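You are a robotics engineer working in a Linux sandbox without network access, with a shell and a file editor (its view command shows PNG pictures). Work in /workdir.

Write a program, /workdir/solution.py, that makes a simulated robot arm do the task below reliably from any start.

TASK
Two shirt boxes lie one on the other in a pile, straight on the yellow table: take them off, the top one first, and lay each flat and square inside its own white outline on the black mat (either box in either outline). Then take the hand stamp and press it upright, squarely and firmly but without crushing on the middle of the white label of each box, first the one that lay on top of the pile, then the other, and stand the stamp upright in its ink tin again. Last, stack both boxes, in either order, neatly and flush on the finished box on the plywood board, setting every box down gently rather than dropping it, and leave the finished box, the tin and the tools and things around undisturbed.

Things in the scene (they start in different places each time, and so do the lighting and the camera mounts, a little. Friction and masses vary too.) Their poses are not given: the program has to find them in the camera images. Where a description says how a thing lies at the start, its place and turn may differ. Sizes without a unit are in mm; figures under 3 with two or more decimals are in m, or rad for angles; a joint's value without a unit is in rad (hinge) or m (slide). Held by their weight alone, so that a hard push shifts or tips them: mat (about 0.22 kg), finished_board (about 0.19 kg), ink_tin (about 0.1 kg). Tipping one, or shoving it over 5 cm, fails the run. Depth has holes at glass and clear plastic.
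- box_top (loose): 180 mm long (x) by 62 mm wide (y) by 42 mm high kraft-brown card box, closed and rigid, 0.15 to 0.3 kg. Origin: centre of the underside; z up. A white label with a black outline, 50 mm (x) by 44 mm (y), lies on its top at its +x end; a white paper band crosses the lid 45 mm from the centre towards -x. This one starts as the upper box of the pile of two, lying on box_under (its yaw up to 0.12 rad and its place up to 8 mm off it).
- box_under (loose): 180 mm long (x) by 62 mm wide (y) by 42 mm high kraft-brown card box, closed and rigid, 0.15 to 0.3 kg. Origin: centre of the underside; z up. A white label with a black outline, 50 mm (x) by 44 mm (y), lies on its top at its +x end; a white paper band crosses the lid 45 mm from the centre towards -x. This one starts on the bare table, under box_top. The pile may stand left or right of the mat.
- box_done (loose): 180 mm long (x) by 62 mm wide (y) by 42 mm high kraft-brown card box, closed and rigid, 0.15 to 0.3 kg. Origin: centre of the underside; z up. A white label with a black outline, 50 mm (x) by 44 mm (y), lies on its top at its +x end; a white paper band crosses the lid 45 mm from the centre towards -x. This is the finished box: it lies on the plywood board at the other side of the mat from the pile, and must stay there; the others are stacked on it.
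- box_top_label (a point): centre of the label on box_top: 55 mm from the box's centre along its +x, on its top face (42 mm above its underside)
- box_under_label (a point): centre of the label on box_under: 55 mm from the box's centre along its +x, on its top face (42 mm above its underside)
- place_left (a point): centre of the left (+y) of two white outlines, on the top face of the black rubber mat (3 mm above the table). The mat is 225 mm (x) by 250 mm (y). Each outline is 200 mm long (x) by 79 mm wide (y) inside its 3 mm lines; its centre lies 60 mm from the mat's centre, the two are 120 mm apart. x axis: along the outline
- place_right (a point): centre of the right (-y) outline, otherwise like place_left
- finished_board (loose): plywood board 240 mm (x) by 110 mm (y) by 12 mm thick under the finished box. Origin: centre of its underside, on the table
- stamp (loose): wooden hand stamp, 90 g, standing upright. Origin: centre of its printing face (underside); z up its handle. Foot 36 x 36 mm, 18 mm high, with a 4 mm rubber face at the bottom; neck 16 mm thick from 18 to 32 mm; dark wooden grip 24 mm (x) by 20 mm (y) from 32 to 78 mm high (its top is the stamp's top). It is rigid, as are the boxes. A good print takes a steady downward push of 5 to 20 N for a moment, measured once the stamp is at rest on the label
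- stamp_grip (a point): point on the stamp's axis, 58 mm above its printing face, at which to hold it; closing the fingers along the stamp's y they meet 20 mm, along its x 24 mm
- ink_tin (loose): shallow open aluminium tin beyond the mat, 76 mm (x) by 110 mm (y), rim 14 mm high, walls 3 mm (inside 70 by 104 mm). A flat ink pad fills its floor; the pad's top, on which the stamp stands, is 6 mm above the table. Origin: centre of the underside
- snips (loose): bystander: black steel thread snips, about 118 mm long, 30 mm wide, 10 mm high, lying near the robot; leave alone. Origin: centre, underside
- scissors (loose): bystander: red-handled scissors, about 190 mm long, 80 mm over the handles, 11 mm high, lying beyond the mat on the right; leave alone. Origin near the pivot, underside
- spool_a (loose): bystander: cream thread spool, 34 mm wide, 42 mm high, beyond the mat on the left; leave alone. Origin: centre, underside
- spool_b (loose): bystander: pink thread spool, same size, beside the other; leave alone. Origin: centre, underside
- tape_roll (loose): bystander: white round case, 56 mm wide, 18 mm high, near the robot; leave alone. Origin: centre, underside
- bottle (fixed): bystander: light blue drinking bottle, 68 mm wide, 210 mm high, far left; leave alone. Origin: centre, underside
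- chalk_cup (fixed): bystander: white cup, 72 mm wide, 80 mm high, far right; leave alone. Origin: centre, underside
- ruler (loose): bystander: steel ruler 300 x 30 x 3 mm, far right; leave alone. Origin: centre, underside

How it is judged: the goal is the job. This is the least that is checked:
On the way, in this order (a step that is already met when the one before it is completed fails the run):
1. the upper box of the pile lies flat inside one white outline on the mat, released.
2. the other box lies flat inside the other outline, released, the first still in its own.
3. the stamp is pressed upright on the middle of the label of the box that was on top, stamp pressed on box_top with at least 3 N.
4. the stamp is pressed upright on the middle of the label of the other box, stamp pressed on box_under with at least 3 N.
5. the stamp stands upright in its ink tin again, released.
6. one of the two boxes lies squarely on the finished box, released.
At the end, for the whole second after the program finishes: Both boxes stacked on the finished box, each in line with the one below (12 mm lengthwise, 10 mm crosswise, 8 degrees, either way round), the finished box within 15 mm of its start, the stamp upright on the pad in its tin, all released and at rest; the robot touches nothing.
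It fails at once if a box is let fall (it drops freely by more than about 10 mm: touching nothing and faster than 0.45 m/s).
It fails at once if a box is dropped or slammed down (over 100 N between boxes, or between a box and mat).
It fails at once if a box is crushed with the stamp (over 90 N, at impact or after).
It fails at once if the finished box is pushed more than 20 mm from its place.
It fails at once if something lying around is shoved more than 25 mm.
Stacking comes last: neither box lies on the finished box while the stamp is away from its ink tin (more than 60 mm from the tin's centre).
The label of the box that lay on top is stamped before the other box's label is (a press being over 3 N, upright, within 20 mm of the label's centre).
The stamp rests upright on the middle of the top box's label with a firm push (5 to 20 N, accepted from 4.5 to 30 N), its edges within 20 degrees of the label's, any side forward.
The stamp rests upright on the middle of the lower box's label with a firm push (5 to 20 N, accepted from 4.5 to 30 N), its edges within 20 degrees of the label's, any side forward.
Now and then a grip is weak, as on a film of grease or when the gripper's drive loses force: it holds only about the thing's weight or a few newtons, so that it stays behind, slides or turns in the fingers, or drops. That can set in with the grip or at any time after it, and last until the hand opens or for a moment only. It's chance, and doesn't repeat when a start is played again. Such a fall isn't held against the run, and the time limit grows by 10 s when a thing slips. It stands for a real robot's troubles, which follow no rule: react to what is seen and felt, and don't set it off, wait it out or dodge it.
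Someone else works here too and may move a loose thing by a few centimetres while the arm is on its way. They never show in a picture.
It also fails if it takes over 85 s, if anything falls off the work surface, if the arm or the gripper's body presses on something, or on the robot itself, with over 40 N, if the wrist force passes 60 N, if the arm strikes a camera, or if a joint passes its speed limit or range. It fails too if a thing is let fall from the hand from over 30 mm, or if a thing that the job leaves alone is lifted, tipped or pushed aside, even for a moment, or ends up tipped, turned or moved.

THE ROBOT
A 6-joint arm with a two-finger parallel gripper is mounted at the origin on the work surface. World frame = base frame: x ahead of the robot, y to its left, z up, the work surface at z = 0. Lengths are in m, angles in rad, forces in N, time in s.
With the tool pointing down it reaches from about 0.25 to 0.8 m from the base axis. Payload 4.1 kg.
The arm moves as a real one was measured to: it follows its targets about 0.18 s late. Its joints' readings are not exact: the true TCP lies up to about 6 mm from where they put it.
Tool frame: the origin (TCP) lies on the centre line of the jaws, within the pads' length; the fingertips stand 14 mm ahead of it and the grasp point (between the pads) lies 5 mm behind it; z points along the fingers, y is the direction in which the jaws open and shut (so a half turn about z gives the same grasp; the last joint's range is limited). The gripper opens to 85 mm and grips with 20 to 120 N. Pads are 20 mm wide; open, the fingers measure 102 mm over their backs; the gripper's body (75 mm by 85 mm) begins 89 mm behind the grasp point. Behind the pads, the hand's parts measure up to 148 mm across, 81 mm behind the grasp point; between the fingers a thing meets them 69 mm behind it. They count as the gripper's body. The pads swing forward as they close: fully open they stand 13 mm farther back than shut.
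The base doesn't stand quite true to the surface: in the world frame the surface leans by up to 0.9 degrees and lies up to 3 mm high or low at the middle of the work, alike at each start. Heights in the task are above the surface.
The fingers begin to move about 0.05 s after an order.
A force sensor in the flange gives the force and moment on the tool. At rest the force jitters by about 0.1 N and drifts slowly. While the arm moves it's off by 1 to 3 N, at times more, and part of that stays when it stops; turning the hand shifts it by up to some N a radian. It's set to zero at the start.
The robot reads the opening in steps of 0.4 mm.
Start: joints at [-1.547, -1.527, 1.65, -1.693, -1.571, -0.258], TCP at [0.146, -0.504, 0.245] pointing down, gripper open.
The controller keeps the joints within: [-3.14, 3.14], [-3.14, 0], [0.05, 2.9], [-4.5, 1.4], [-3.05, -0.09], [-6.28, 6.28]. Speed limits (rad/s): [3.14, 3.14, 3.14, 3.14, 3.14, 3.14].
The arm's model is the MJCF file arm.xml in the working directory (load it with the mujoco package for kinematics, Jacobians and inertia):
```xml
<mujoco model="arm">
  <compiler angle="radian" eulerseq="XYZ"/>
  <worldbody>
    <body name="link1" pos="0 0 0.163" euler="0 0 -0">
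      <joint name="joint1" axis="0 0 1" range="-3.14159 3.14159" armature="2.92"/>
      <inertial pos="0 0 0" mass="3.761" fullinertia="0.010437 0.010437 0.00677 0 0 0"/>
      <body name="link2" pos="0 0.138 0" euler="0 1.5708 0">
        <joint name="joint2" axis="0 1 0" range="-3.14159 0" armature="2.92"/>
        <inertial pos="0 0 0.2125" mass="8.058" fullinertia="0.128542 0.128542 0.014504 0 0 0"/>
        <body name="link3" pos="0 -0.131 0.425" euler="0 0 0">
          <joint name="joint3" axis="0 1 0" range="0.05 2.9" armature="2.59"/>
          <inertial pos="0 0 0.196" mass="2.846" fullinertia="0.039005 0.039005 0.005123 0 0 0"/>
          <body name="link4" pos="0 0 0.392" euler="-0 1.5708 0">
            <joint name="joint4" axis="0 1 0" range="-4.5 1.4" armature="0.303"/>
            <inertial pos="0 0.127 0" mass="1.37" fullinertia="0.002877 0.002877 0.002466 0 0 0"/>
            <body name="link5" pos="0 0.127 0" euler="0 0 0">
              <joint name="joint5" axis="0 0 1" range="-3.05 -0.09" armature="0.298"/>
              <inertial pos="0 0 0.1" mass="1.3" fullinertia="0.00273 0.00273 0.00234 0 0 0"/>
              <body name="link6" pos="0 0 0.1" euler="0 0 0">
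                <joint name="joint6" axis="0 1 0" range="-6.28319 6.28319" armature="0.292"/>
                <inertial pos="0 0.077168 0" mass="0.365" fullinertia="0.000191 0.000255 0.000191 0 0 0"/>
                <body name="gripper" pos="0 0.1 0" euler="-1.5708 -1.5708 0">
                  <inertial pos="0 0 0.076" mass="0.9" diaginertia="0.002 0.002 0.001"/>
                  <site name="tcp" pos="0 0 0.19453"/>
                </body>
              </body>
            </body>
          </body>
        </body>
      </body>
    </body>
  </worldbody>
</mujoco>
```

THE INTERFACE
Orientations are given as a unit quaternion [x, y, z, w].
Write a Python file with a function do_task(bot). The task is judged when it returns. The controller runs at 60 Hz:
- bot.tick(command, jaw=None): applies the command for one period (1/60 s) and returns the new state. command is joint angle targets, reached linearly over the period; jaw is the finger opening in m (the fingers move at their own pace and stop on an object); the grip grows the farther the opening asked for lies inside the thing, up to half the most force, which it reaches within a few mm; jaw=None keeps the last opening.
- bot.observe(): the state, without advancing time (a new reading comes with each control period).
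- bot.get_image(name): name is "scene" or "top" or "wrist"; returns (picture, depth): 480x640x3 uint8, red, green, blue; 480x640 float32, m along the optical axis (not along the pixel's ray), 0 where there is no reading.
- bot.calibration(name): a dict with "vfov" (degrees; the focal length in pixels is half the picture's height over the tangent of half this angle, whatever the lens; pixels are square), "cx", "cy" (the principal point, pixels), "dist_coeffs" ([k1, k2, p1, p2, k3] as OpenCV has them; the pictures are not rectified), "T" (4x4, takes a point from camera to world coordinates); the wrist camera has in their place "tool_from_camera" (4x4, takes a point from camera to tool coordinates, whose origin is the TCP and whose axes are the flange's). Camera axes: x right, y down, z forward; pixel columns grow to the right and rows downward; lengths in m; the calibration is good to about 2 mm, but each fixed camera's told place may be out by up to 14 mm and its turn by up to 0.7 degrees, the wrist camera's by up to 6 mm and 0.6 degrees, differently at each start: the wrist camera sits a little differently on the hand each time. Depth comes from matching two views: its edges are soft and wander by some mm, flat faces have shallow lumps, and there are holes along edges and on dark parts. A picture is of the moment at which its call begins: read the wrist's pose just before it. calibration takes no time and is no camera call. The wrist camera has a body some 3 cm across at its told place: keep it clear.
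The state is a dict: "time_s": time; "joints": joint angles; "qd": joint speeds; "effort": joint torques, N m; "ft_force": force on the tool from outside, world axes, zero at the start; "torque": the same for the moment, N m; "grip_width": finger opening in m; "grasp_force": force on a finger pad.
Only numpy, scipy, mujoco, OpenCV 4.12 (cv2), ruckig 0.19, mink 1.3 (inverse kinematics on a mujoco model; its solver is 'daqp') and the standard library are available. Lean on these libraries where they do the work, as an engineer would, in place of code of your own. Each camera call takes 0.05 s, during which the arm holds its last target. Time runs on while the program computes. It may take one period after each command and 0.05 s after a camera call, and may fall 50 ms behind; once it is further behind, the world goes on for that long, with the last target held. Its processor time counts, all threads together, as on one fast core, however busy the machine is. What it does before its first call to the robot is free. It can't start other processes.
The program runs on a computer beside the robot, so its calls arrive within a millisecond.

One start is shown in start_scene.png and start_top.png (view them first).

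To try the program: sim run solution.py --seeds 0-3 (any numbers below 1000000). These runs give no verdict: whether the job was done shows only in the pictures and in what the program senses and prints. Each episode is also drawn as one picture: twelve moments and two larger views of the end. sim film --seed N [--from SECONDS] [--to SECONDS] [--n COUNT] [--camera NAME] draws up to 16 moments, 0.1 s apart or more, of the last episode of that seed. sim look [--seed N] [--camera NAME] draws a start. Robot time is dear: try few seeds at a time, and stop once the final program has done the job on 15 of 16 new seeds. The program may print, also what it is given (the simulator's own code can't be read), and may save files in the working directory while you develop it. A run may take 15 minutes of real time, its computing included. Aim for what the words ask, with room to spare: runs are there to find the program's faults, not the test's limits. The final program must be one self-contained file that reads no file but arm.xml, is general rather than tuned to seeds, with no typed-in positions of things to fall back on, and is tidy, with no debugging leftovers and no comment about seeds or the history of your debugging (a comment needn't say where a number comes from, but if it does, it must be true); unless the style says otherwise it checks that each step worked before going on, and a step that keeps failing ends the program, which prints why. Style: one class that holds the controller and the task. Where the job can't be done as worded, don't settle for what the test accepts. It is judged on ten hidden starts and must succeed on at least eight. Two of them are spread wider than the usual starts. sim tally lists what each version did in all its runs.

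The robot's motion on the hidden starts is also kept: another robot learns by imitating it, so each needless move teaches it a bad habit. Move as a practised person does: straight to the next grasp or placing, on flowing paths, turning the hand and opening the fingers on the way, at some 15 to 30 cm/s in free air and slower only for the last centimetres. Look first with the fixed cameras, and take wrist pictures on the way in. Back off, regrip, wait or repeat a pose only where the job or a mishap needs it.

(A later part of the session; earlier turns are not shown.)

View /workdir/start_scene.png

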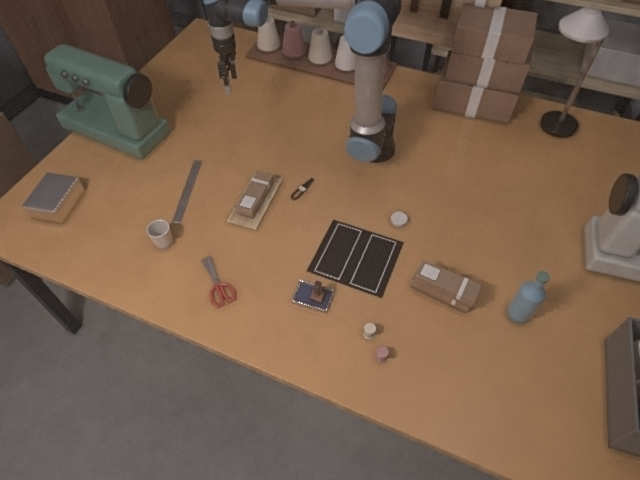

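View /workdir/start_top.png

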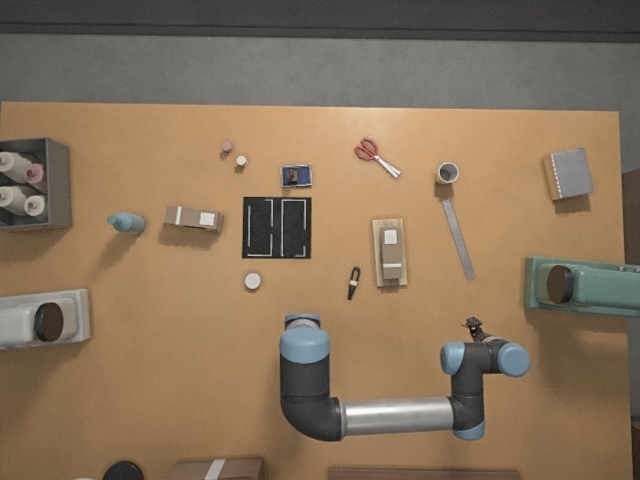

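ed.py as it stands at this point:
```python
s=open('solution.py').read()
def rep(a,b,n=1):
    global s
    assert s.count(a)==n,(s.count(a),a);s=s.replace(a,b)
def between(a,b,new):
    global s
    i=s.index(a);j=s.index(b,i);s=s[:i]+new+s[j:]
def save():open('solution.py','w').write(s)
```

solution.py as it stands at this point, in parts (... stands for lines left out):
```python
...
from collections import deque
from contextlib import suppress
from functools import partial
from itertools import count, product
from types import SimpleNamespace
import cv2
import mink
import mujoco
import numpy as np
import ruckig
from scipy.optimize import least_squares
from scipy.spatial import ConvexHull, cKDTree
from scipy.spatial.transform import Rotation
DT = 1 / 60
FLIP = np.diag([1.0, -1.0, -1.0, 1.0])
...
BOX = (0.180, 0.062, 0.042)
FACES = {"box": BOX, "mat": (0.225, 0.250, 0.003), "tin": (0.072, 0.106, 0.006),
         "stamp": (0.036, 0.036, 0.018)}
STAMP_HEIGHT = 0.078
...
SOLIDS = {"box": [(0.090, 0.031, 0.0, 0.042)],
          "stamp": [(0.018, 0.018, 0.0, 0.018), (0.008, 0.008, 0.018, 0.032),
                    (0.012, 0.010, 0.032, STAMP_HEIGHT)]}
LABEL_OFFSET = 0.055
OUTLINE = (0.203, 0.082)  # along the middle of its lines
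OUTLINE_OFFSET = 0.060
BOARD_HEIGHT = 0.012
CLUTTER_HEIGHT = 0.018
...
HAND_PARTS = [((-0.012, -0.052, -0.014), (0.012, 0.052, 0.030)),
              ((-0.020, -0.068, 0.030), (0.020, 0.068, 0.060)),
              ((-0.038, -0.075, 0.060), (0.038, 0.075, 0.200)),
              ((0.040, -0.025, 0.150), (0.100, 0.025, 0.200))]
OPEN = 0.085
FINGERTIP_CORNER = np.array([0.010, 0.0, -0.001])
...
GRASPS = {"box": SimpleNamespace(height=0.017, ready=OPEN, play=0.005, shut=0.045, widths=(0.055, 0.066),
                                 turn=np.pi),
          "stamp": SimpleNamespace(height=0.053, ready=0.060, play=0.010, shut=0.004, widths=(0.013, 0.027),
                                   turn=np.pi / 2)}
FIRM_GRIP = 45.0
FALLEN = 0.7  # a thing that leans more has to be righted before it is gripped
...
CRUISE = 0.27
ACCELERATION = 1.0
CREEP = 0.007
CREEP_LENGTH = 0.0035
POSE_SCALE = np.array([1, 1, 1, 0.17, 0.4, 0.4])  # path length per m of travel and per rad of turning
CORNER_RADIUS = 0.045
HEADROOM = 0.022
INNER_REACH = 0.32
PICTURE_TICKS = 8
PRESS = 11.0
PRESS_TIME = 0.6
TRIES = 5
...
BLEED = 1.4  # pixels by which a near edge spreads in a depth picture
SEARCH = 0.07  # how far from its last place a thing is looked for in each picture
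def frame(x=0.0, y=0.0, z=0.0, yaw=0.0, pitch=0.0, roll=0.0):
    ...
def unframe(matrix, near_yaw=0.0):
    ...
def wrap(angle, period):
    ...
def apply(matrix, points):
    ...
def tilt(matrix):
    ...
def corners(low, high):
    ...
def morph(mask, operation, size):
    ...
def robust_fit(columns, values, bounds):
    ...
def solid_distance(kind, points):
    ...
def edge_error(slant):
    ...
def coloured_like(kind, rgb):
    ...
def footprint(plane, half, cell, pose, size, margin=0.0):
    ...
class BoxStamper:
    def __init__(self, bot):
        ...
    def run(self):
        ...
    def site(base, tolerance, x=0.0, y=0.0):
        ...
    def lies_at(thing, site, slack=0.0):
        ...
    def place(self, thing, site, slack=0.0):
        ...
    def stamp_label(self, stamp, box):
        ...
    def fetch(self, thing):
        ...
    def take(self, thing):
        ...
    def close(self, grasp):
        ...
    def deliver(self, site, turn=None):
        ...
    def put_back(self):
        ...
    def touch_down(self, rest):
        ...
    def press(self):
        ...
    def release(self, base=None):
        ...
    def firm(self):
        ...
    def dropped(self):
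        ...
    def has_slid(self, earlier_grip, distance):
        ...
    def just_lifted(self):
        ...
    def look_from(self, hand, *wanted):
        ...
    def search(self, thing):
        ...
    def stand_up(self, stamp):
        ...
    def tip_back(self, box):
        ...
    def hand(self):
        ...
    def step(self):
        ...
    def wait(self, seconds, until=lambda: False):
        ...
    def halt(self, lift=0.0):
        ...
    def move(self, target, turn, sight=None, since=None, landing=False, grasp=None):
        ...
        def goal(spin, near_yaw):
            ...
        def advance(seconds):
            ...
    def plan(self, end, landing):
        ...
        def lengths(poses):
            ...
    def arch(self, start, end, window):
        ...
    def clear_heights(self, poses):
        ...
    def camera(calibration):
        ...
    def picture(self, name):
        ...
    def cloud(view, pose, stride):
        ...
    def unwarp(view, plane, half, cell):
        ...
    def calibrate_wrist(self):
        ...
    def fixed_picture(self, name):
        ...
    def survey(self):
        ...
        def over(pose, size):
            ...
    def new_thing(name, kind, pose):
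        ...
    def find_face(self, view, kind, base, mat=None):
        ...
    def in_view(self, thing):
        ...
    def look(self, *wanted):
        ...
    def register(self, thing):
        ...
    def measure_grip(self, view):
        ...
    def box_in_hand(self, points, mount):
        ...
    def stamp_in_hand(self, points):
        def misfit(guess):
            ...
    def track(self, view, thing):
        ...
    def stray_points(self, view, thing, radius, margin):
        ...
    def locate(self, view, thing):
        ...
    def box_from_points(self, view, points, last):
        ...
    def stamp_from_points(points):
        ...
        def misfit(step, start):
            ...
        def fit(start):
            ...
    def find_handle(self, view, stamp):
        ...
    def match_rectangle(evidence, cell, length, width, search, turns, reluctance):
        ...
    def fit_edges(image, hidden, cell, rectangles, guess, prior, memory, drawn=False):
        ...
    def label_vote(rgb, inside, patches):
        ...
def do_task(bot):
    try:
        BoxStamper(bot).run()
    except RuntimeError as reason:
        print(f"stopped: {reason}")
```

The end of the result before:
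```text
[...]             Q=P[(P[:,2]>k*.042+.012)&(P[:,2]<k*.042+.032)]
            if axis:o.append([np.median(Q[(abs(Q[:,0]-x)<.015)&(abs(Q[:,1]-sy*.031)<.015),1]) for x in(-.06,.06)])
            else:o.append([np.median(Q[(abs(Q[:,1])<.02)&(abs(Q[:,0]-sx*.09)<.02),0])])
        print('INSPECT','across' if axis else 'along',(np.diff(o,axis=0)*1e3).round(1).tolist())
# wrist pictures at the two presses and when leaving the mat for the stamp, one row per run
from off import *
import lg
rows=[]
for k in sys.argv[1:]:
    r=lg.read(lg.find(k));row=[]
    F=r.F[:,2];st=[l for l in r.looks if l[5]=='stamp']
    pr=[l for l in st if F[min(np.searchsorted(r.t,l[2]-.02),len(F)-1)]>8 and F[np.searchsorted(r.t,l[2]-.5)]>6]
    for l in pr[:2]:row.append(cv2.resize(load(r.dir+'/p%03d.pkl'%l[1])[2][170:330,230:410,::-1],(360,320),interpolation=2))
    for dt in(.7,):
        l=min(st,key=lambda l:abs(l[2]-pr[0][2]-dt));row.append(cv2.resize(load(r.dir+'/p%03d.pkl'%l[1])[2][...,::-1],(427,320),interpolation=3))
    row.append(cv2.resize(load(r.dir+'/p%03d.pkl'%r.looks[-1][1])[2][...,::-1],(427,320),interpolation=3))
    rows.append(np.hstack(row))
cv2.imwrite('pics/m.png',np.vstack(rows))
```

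```bash
cd /workdir && python - <<'EOF'
from ed import *
rep('''        BoxStamper(bot).run()
''','''        BoxStamper(bot).run()
        print("done: both boxes stamped and stacked")
''')
save()
EOF
md5sum solution.py; sim run solution.py --seeds 100-103
```

```text
920e565b4fd58ab0309cc5138d3a96cf  solution.py
seed 100: ran (38.77 s, 0.17 s of it while the program computed)
  peaks (forces smoothed over 0.04 s; joint_speed as a share of its limit): {'wrist_N': 27.8, 'joint_speed': 0.27}
  printed:
    carrying the upper box: the grip gives
    carrying the lower box: the grip gives
    done: both boxes stamped and stacked
seed 101: ran (37.43 s, 0.17 s of it while the program computed)
  peaks (forces smoothed over 0.04 s; joint_speed as a share of its limit): {'wrist_N': 17.18, 'joint_speed': 0.47}
  printed:
    carrying the lower box: the grip gives
    done: both boxes stamped and stacked
seed 102: ran (38.43 s, 0.15 s of it while the program computed)
  peaks (forces smoothed over 0.04 s; joint_speed as a share of its limit): {'wrist_N': 28.7, 'joint_speed': 0.43}; upsets: ['mat was moved 26 mm at 3.7 s']
  printed:
    carrying the stamp: the grip gives
    done: both boxes stamped and stacked
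seed 103: ran (36.8 s, 0.17 s of it while the program computed)
  peaks (forces smoothed over 0.04 s; joint_speed as a share of its limit): {'wrist_N': 18.38, 'joint_speed': 0.32}; upsets: ['mat was moved 18 mm at 2.4 s']
  printed:
    done: both boxes stamped and stacked
seed 100 drawn, picture: /workdir/pics/film_40_100.png
seed 101 drawn, picture: /workdir/pics/film_40_101.png
seed 102 drawn, picture: /workdir/pics/film_40_102.png
seed 103 drawn, picture: /workdir/pics/film_40_103.png
4 run
```

View /workdir/pics/film_40_100.png

View /workdir/pics/film_40_102.png

```bash
cd /workdir && sim film --seed 102 --from 12 --to 27 --n 16 --camera wrist
```

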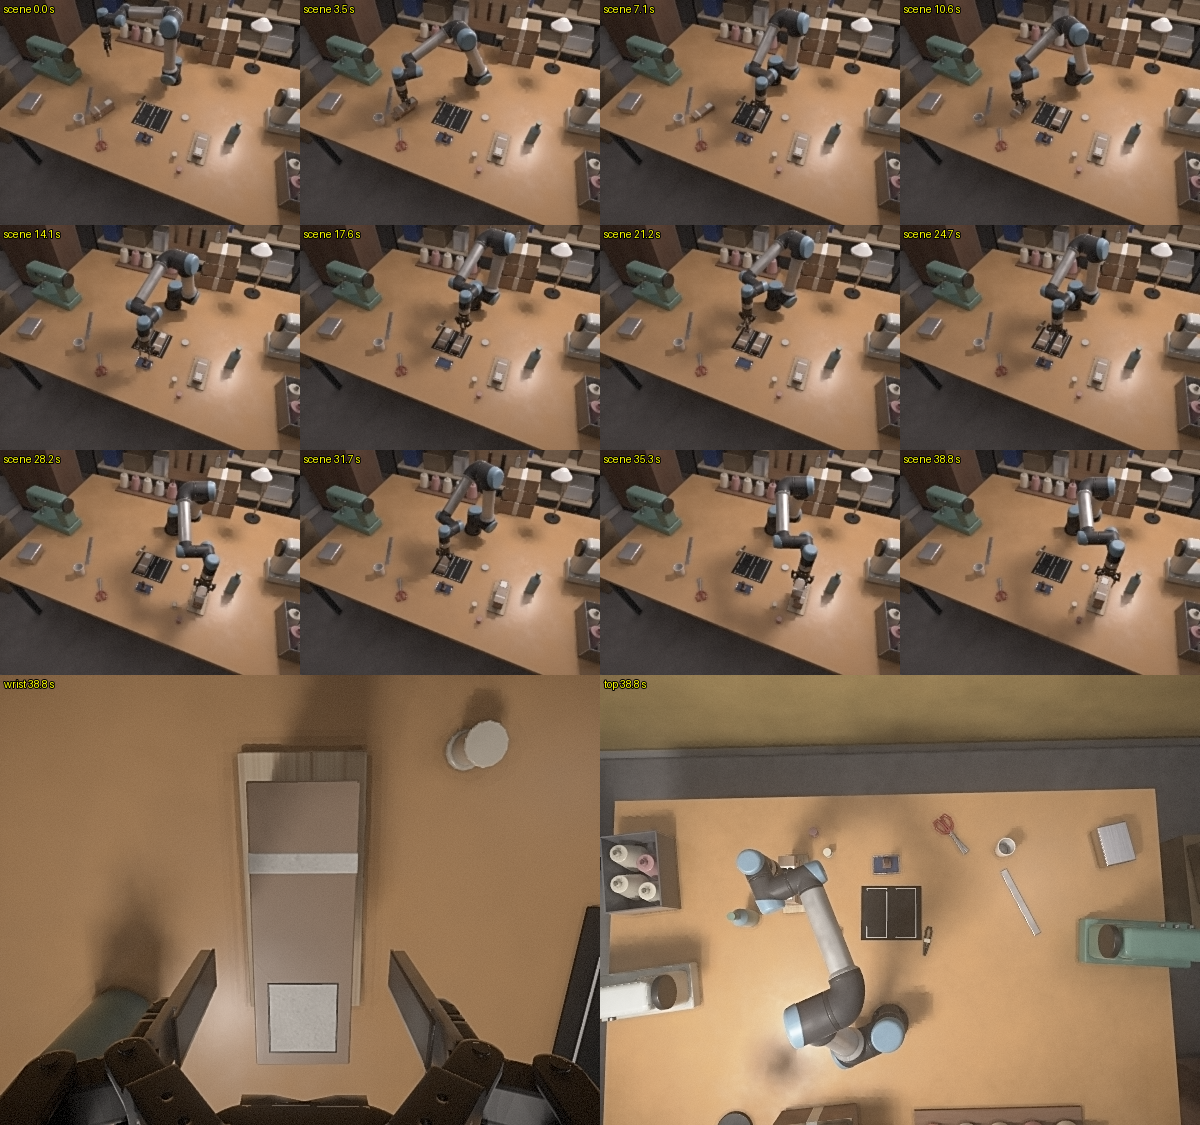

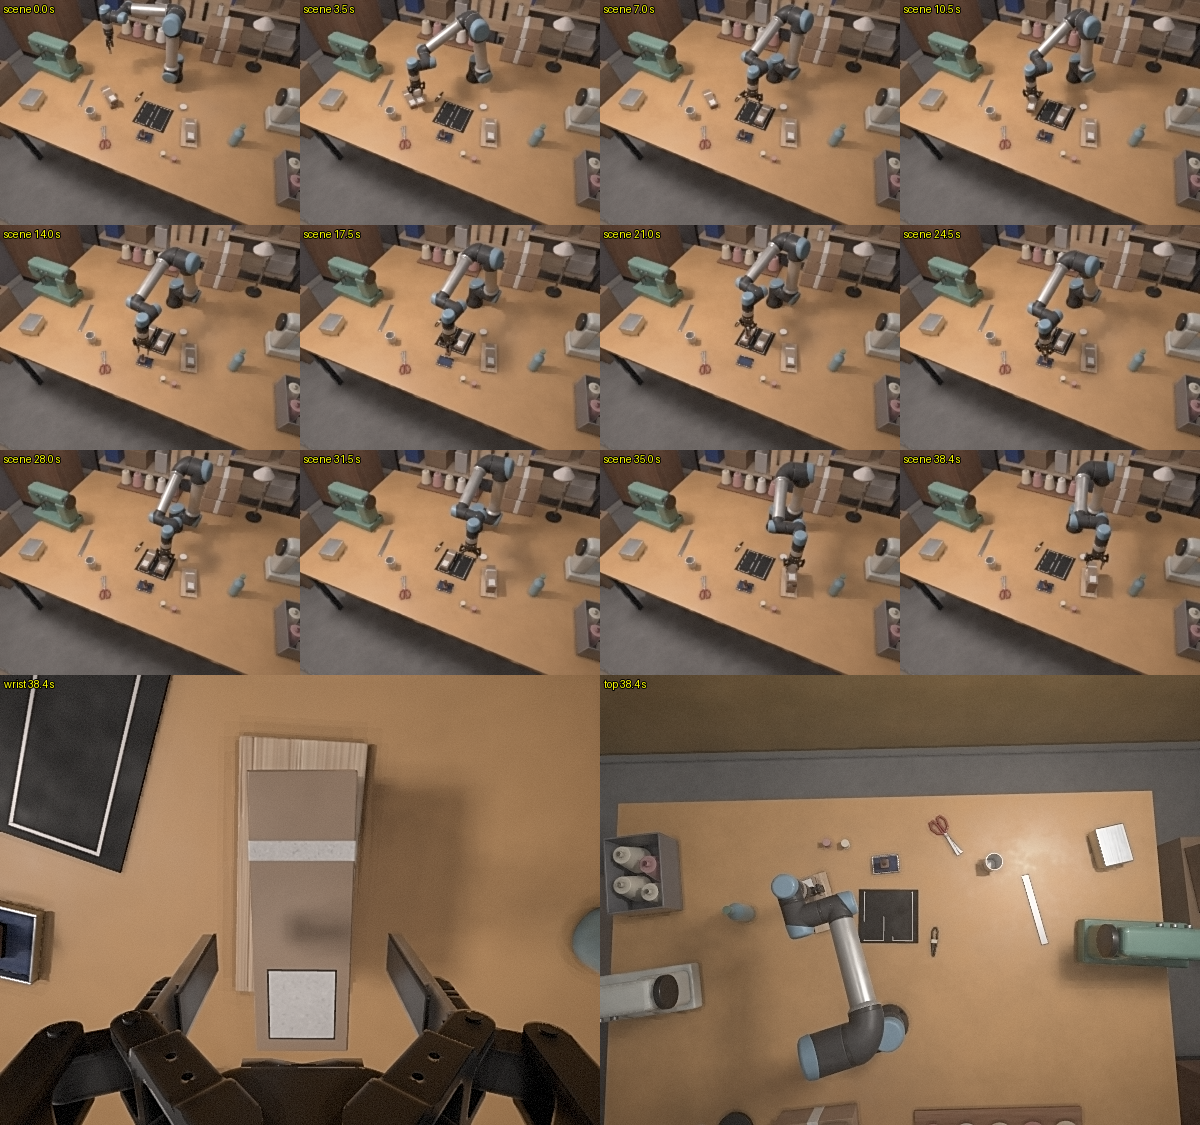

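```text
picture: /workdir/pics/part_3_102.png
```

View /workdir/pics/part_3_102.png

```bash
cd /workdir && cat lg.py | head -50; cat > g.py <<'EOF'
import lg,glob,numpy as np
for d in sorted(glob.glob('data/run_*'))[-14:]:
    try:r=lg.read(d)
    except Exception as e:print(d,e);continue
    print(d,[k for k in vars(r)])
    break
EOF
python g.py
```

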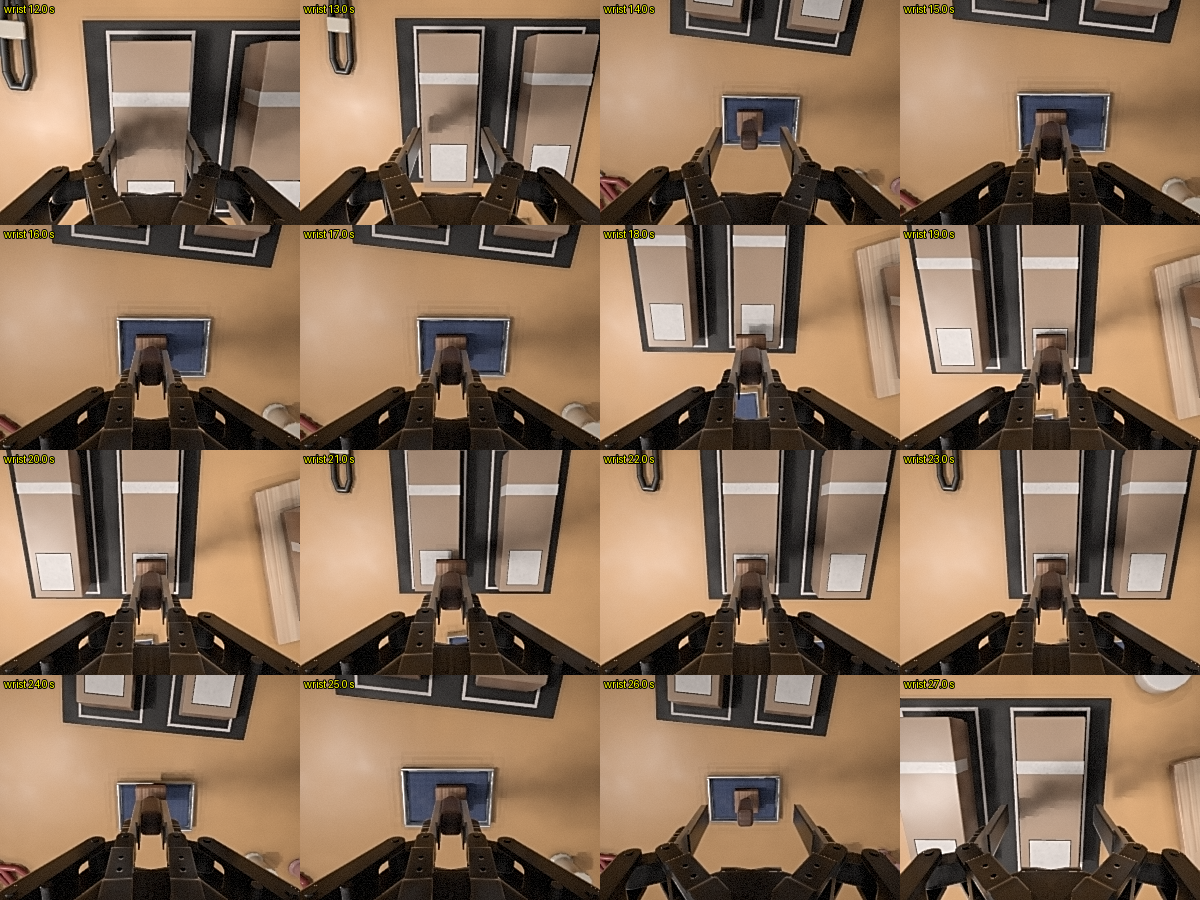

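```text
import pickle,glob,sys,numpy as np,cv2
import solution as S
from a2 import fk
from plot import plot
np.set_printoptions(precision=1,suppress=True,linewidth=220)
def read(d):
    f=open(d+'/log.pkl','rb');cal=pickle.load(f);T=[];K=[]
    while 1:
        try:e=pickle.load(f)
        except Exception:break
        (T if e[0]=='tick' else K).append(e)
    class R:pass
    r=R();r.cal=cal;r.looks=K;r.dir=d;r.t=np.array([e[3]['time_s'] for e in T]);r.c=np.array([e[1] for e in T]);r.jaw=np.array([e[2] for e in T])
    r.p=np.array([S.unframe(fk(e[3]['joints'])@S.FLIP,e[1][3]) for e in T])
    for a,k in(('F','ft_force'),('M','torque'),('w','grip_width'),('g','grasp_force'),('q','joints'),('qd','qd')):setattr(r,a,np.array([e[3][k] for e in T]))
    r.v=np.r_[0,np.linalg.norm(np.diff(r.p[:,:3],axis=0),axis=1)/np.diff(r.t)]
    return r
def find(k):
    ds=sorted(glob.glob('data/run_*'))
    return ds[-1] if k=='last' else [d for d in ds if d.endswith(k)][-1]
if __name__=='__main__':
    r=read(find(sys.argv[1]));mode=sys.argv[2];a,b=(float(sys.argv[3]),float(sys.argv[4])) if len(sys.argv)>4 else(0,999)
    k=(r.t>=a)&(r.t<=b)
    if mode=='plot':plot(r.t[k],[('z',np.c_[r.c[:,2],r.p[:,2]][k]),('speed',r.v[k]),('yaw',r.p[k,3]),('F',r.F[k]),('w',r.w[k]),('g',r.g[k])],'pics/f.png',H=190)
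    if mode=='ticks':
        for i in np.where(k)[0]:print('%.3f'%r.t[i],r.c[i,:3]*1e3,r.p[i,:3]*1e3,'F',r.F[i],'M',r.M[i]*100,'w %.1f g %.1f'%(r.w[i]*1e3,r.g[i]))
    if mode=='looks':
        for _,n,t,th,g,h in r.looks:
            if a<=t<=b:print(n,'%.2f'%t,*['%s[%.1f %.1f %.1f %.1f c%.0f]'%(x['name'][:5],*(S.unframe(x['pose'])[:4]*[1e3,1e3,1e3,57.3]),np.linalg.eigvalsh(x['certainty'])[0]) for x in th if x['seen']==t],h and S.unframe(g)[[0,2,4]]*[1e3,1e3,57.3] if h else '')
    if mode=='pics':
        ims=[]
        for fn in sorted(glob.glob(r.dir+'/p*')):
            n,s,im,dp=pickle.load(open(fn,'rb'))
            if a<=s['time_s']<=b:
                im=cv2.resize(im[...,::-1],(320,240),interpolation=3);cv2.putText(im,fn[-7:-4]+' %.2f'%s['time_s'],(2,12),0,.45,(255,255,255));ims.append(im)
        ims=ims[::max(1,-(-len(ims)//24))]
        while len(ims)%6:ims.append(ims[0]*0)
        cv2.imwrite('pics/m.png',np.vstack([np.hstack(ims[k:k+6]) for k in range(0,len(ims),6)]))
data/run_1799219163_17660 ['cal', 'looks', 'dir', 't', 'c', 'jaw', 'p', 'F', 'M', 'w', 'g', 'q', 'qd', 'v']
```

```bash
cd /workdir && cat > g.py <<'EOF'
import lg,glob,numpy as np
for d in sorted(glob.glob('data/run_*'))[-15:]:
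    r=lg.read(d)
    shut=np.isclose(r.jaw,.045)|np.isclose(r.jaw,.004)
    e=np.flatnonzero(np.diff(np.r_[0,shut,0]));out=[]
    for a,b in zip(e[::2],e[1::2]):
        g=r.g[a:b]
        if b-a<10:continue
        low=g<45
        out.append('%.1f:min%.0f%s'%(r.t[a],g.min(),('(from+%.2f for %.2f)'%(r.t[a+low.argmax()]-r.t[a],low.sum()/60) if low.any() else '')))
    print(d[-6:],*out)
EOF
python g.py
```

```text
_17657 3.1:min64 8.7:min64 13.8:min59 24.6:min62 30.9:min63
_17660 5.0:min64 11.7:min64 17.3:min6(from+1.60 for 0.07) 28.5:min63 34.6:min63
_17661 2.7:min64 8.8:min64 13.9:min60 24.2:min62 29.8:min61
_17663 5.3:min64 11.5:min64 17.0:min59 27.3:min62 33.4:min62
_11208 5.0:min65 8.2:min3(from+0.18 for 0.10) 9.5:min64 14.7:min65 19.4:min59 30.6:min62 37.2:min62
_11205 4.5:min63 11.0:min64 16.5:min59 20.6:min0(from+0.00 for 0.05) 27.2:min63 32.7:min62
_11207 3.4:min19(from+0.18 for 0.10) 4.6:min65 10.0:min64 14.8:min59
_11209 5.0:min64 11.1:min64 16.0:min59 26.9:min62 31.9:min63
_22438 5.0:min64 11.1:min64 16.0:min59 18.8:min0(from+0.00 for 2.65) 21.8:min59
_22441 3.5:min64 8.8:min64 13.7:min59 16.5:min0(from+0.00 for 1.58) 18.4:min59 23.6:min59 33.9:min62 39.9:min62
_22442 4.9:min65 10.9:min65 15.6:min8(from+0.37 for 0.12) 18.8:min0(from+0.00 for 1.35)
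_10742 5.0:min64 11.1:min64 16.1:min6(from+0.57 for 0.05) 21.8:min59 29.1:min59 40.2:min62 45.2:min63 48.2:min62
_10743 3.4:min15(from+0.18 for 0.10) 4.6:min65 10.0:min64 14.8:min59 19.9:min58
8_2142 3.4:min64 8.8:min64 13.7:min59 18.8:min59 26.1:min59 37.1:min20(from+0.13 for 0.12) 38.2:min63 44.3:min62 52.5:min62
8_2144 5.0:min64 7.8:min64 13.5:min64 18.5:min59 29.7:min48 34.7:min49
```

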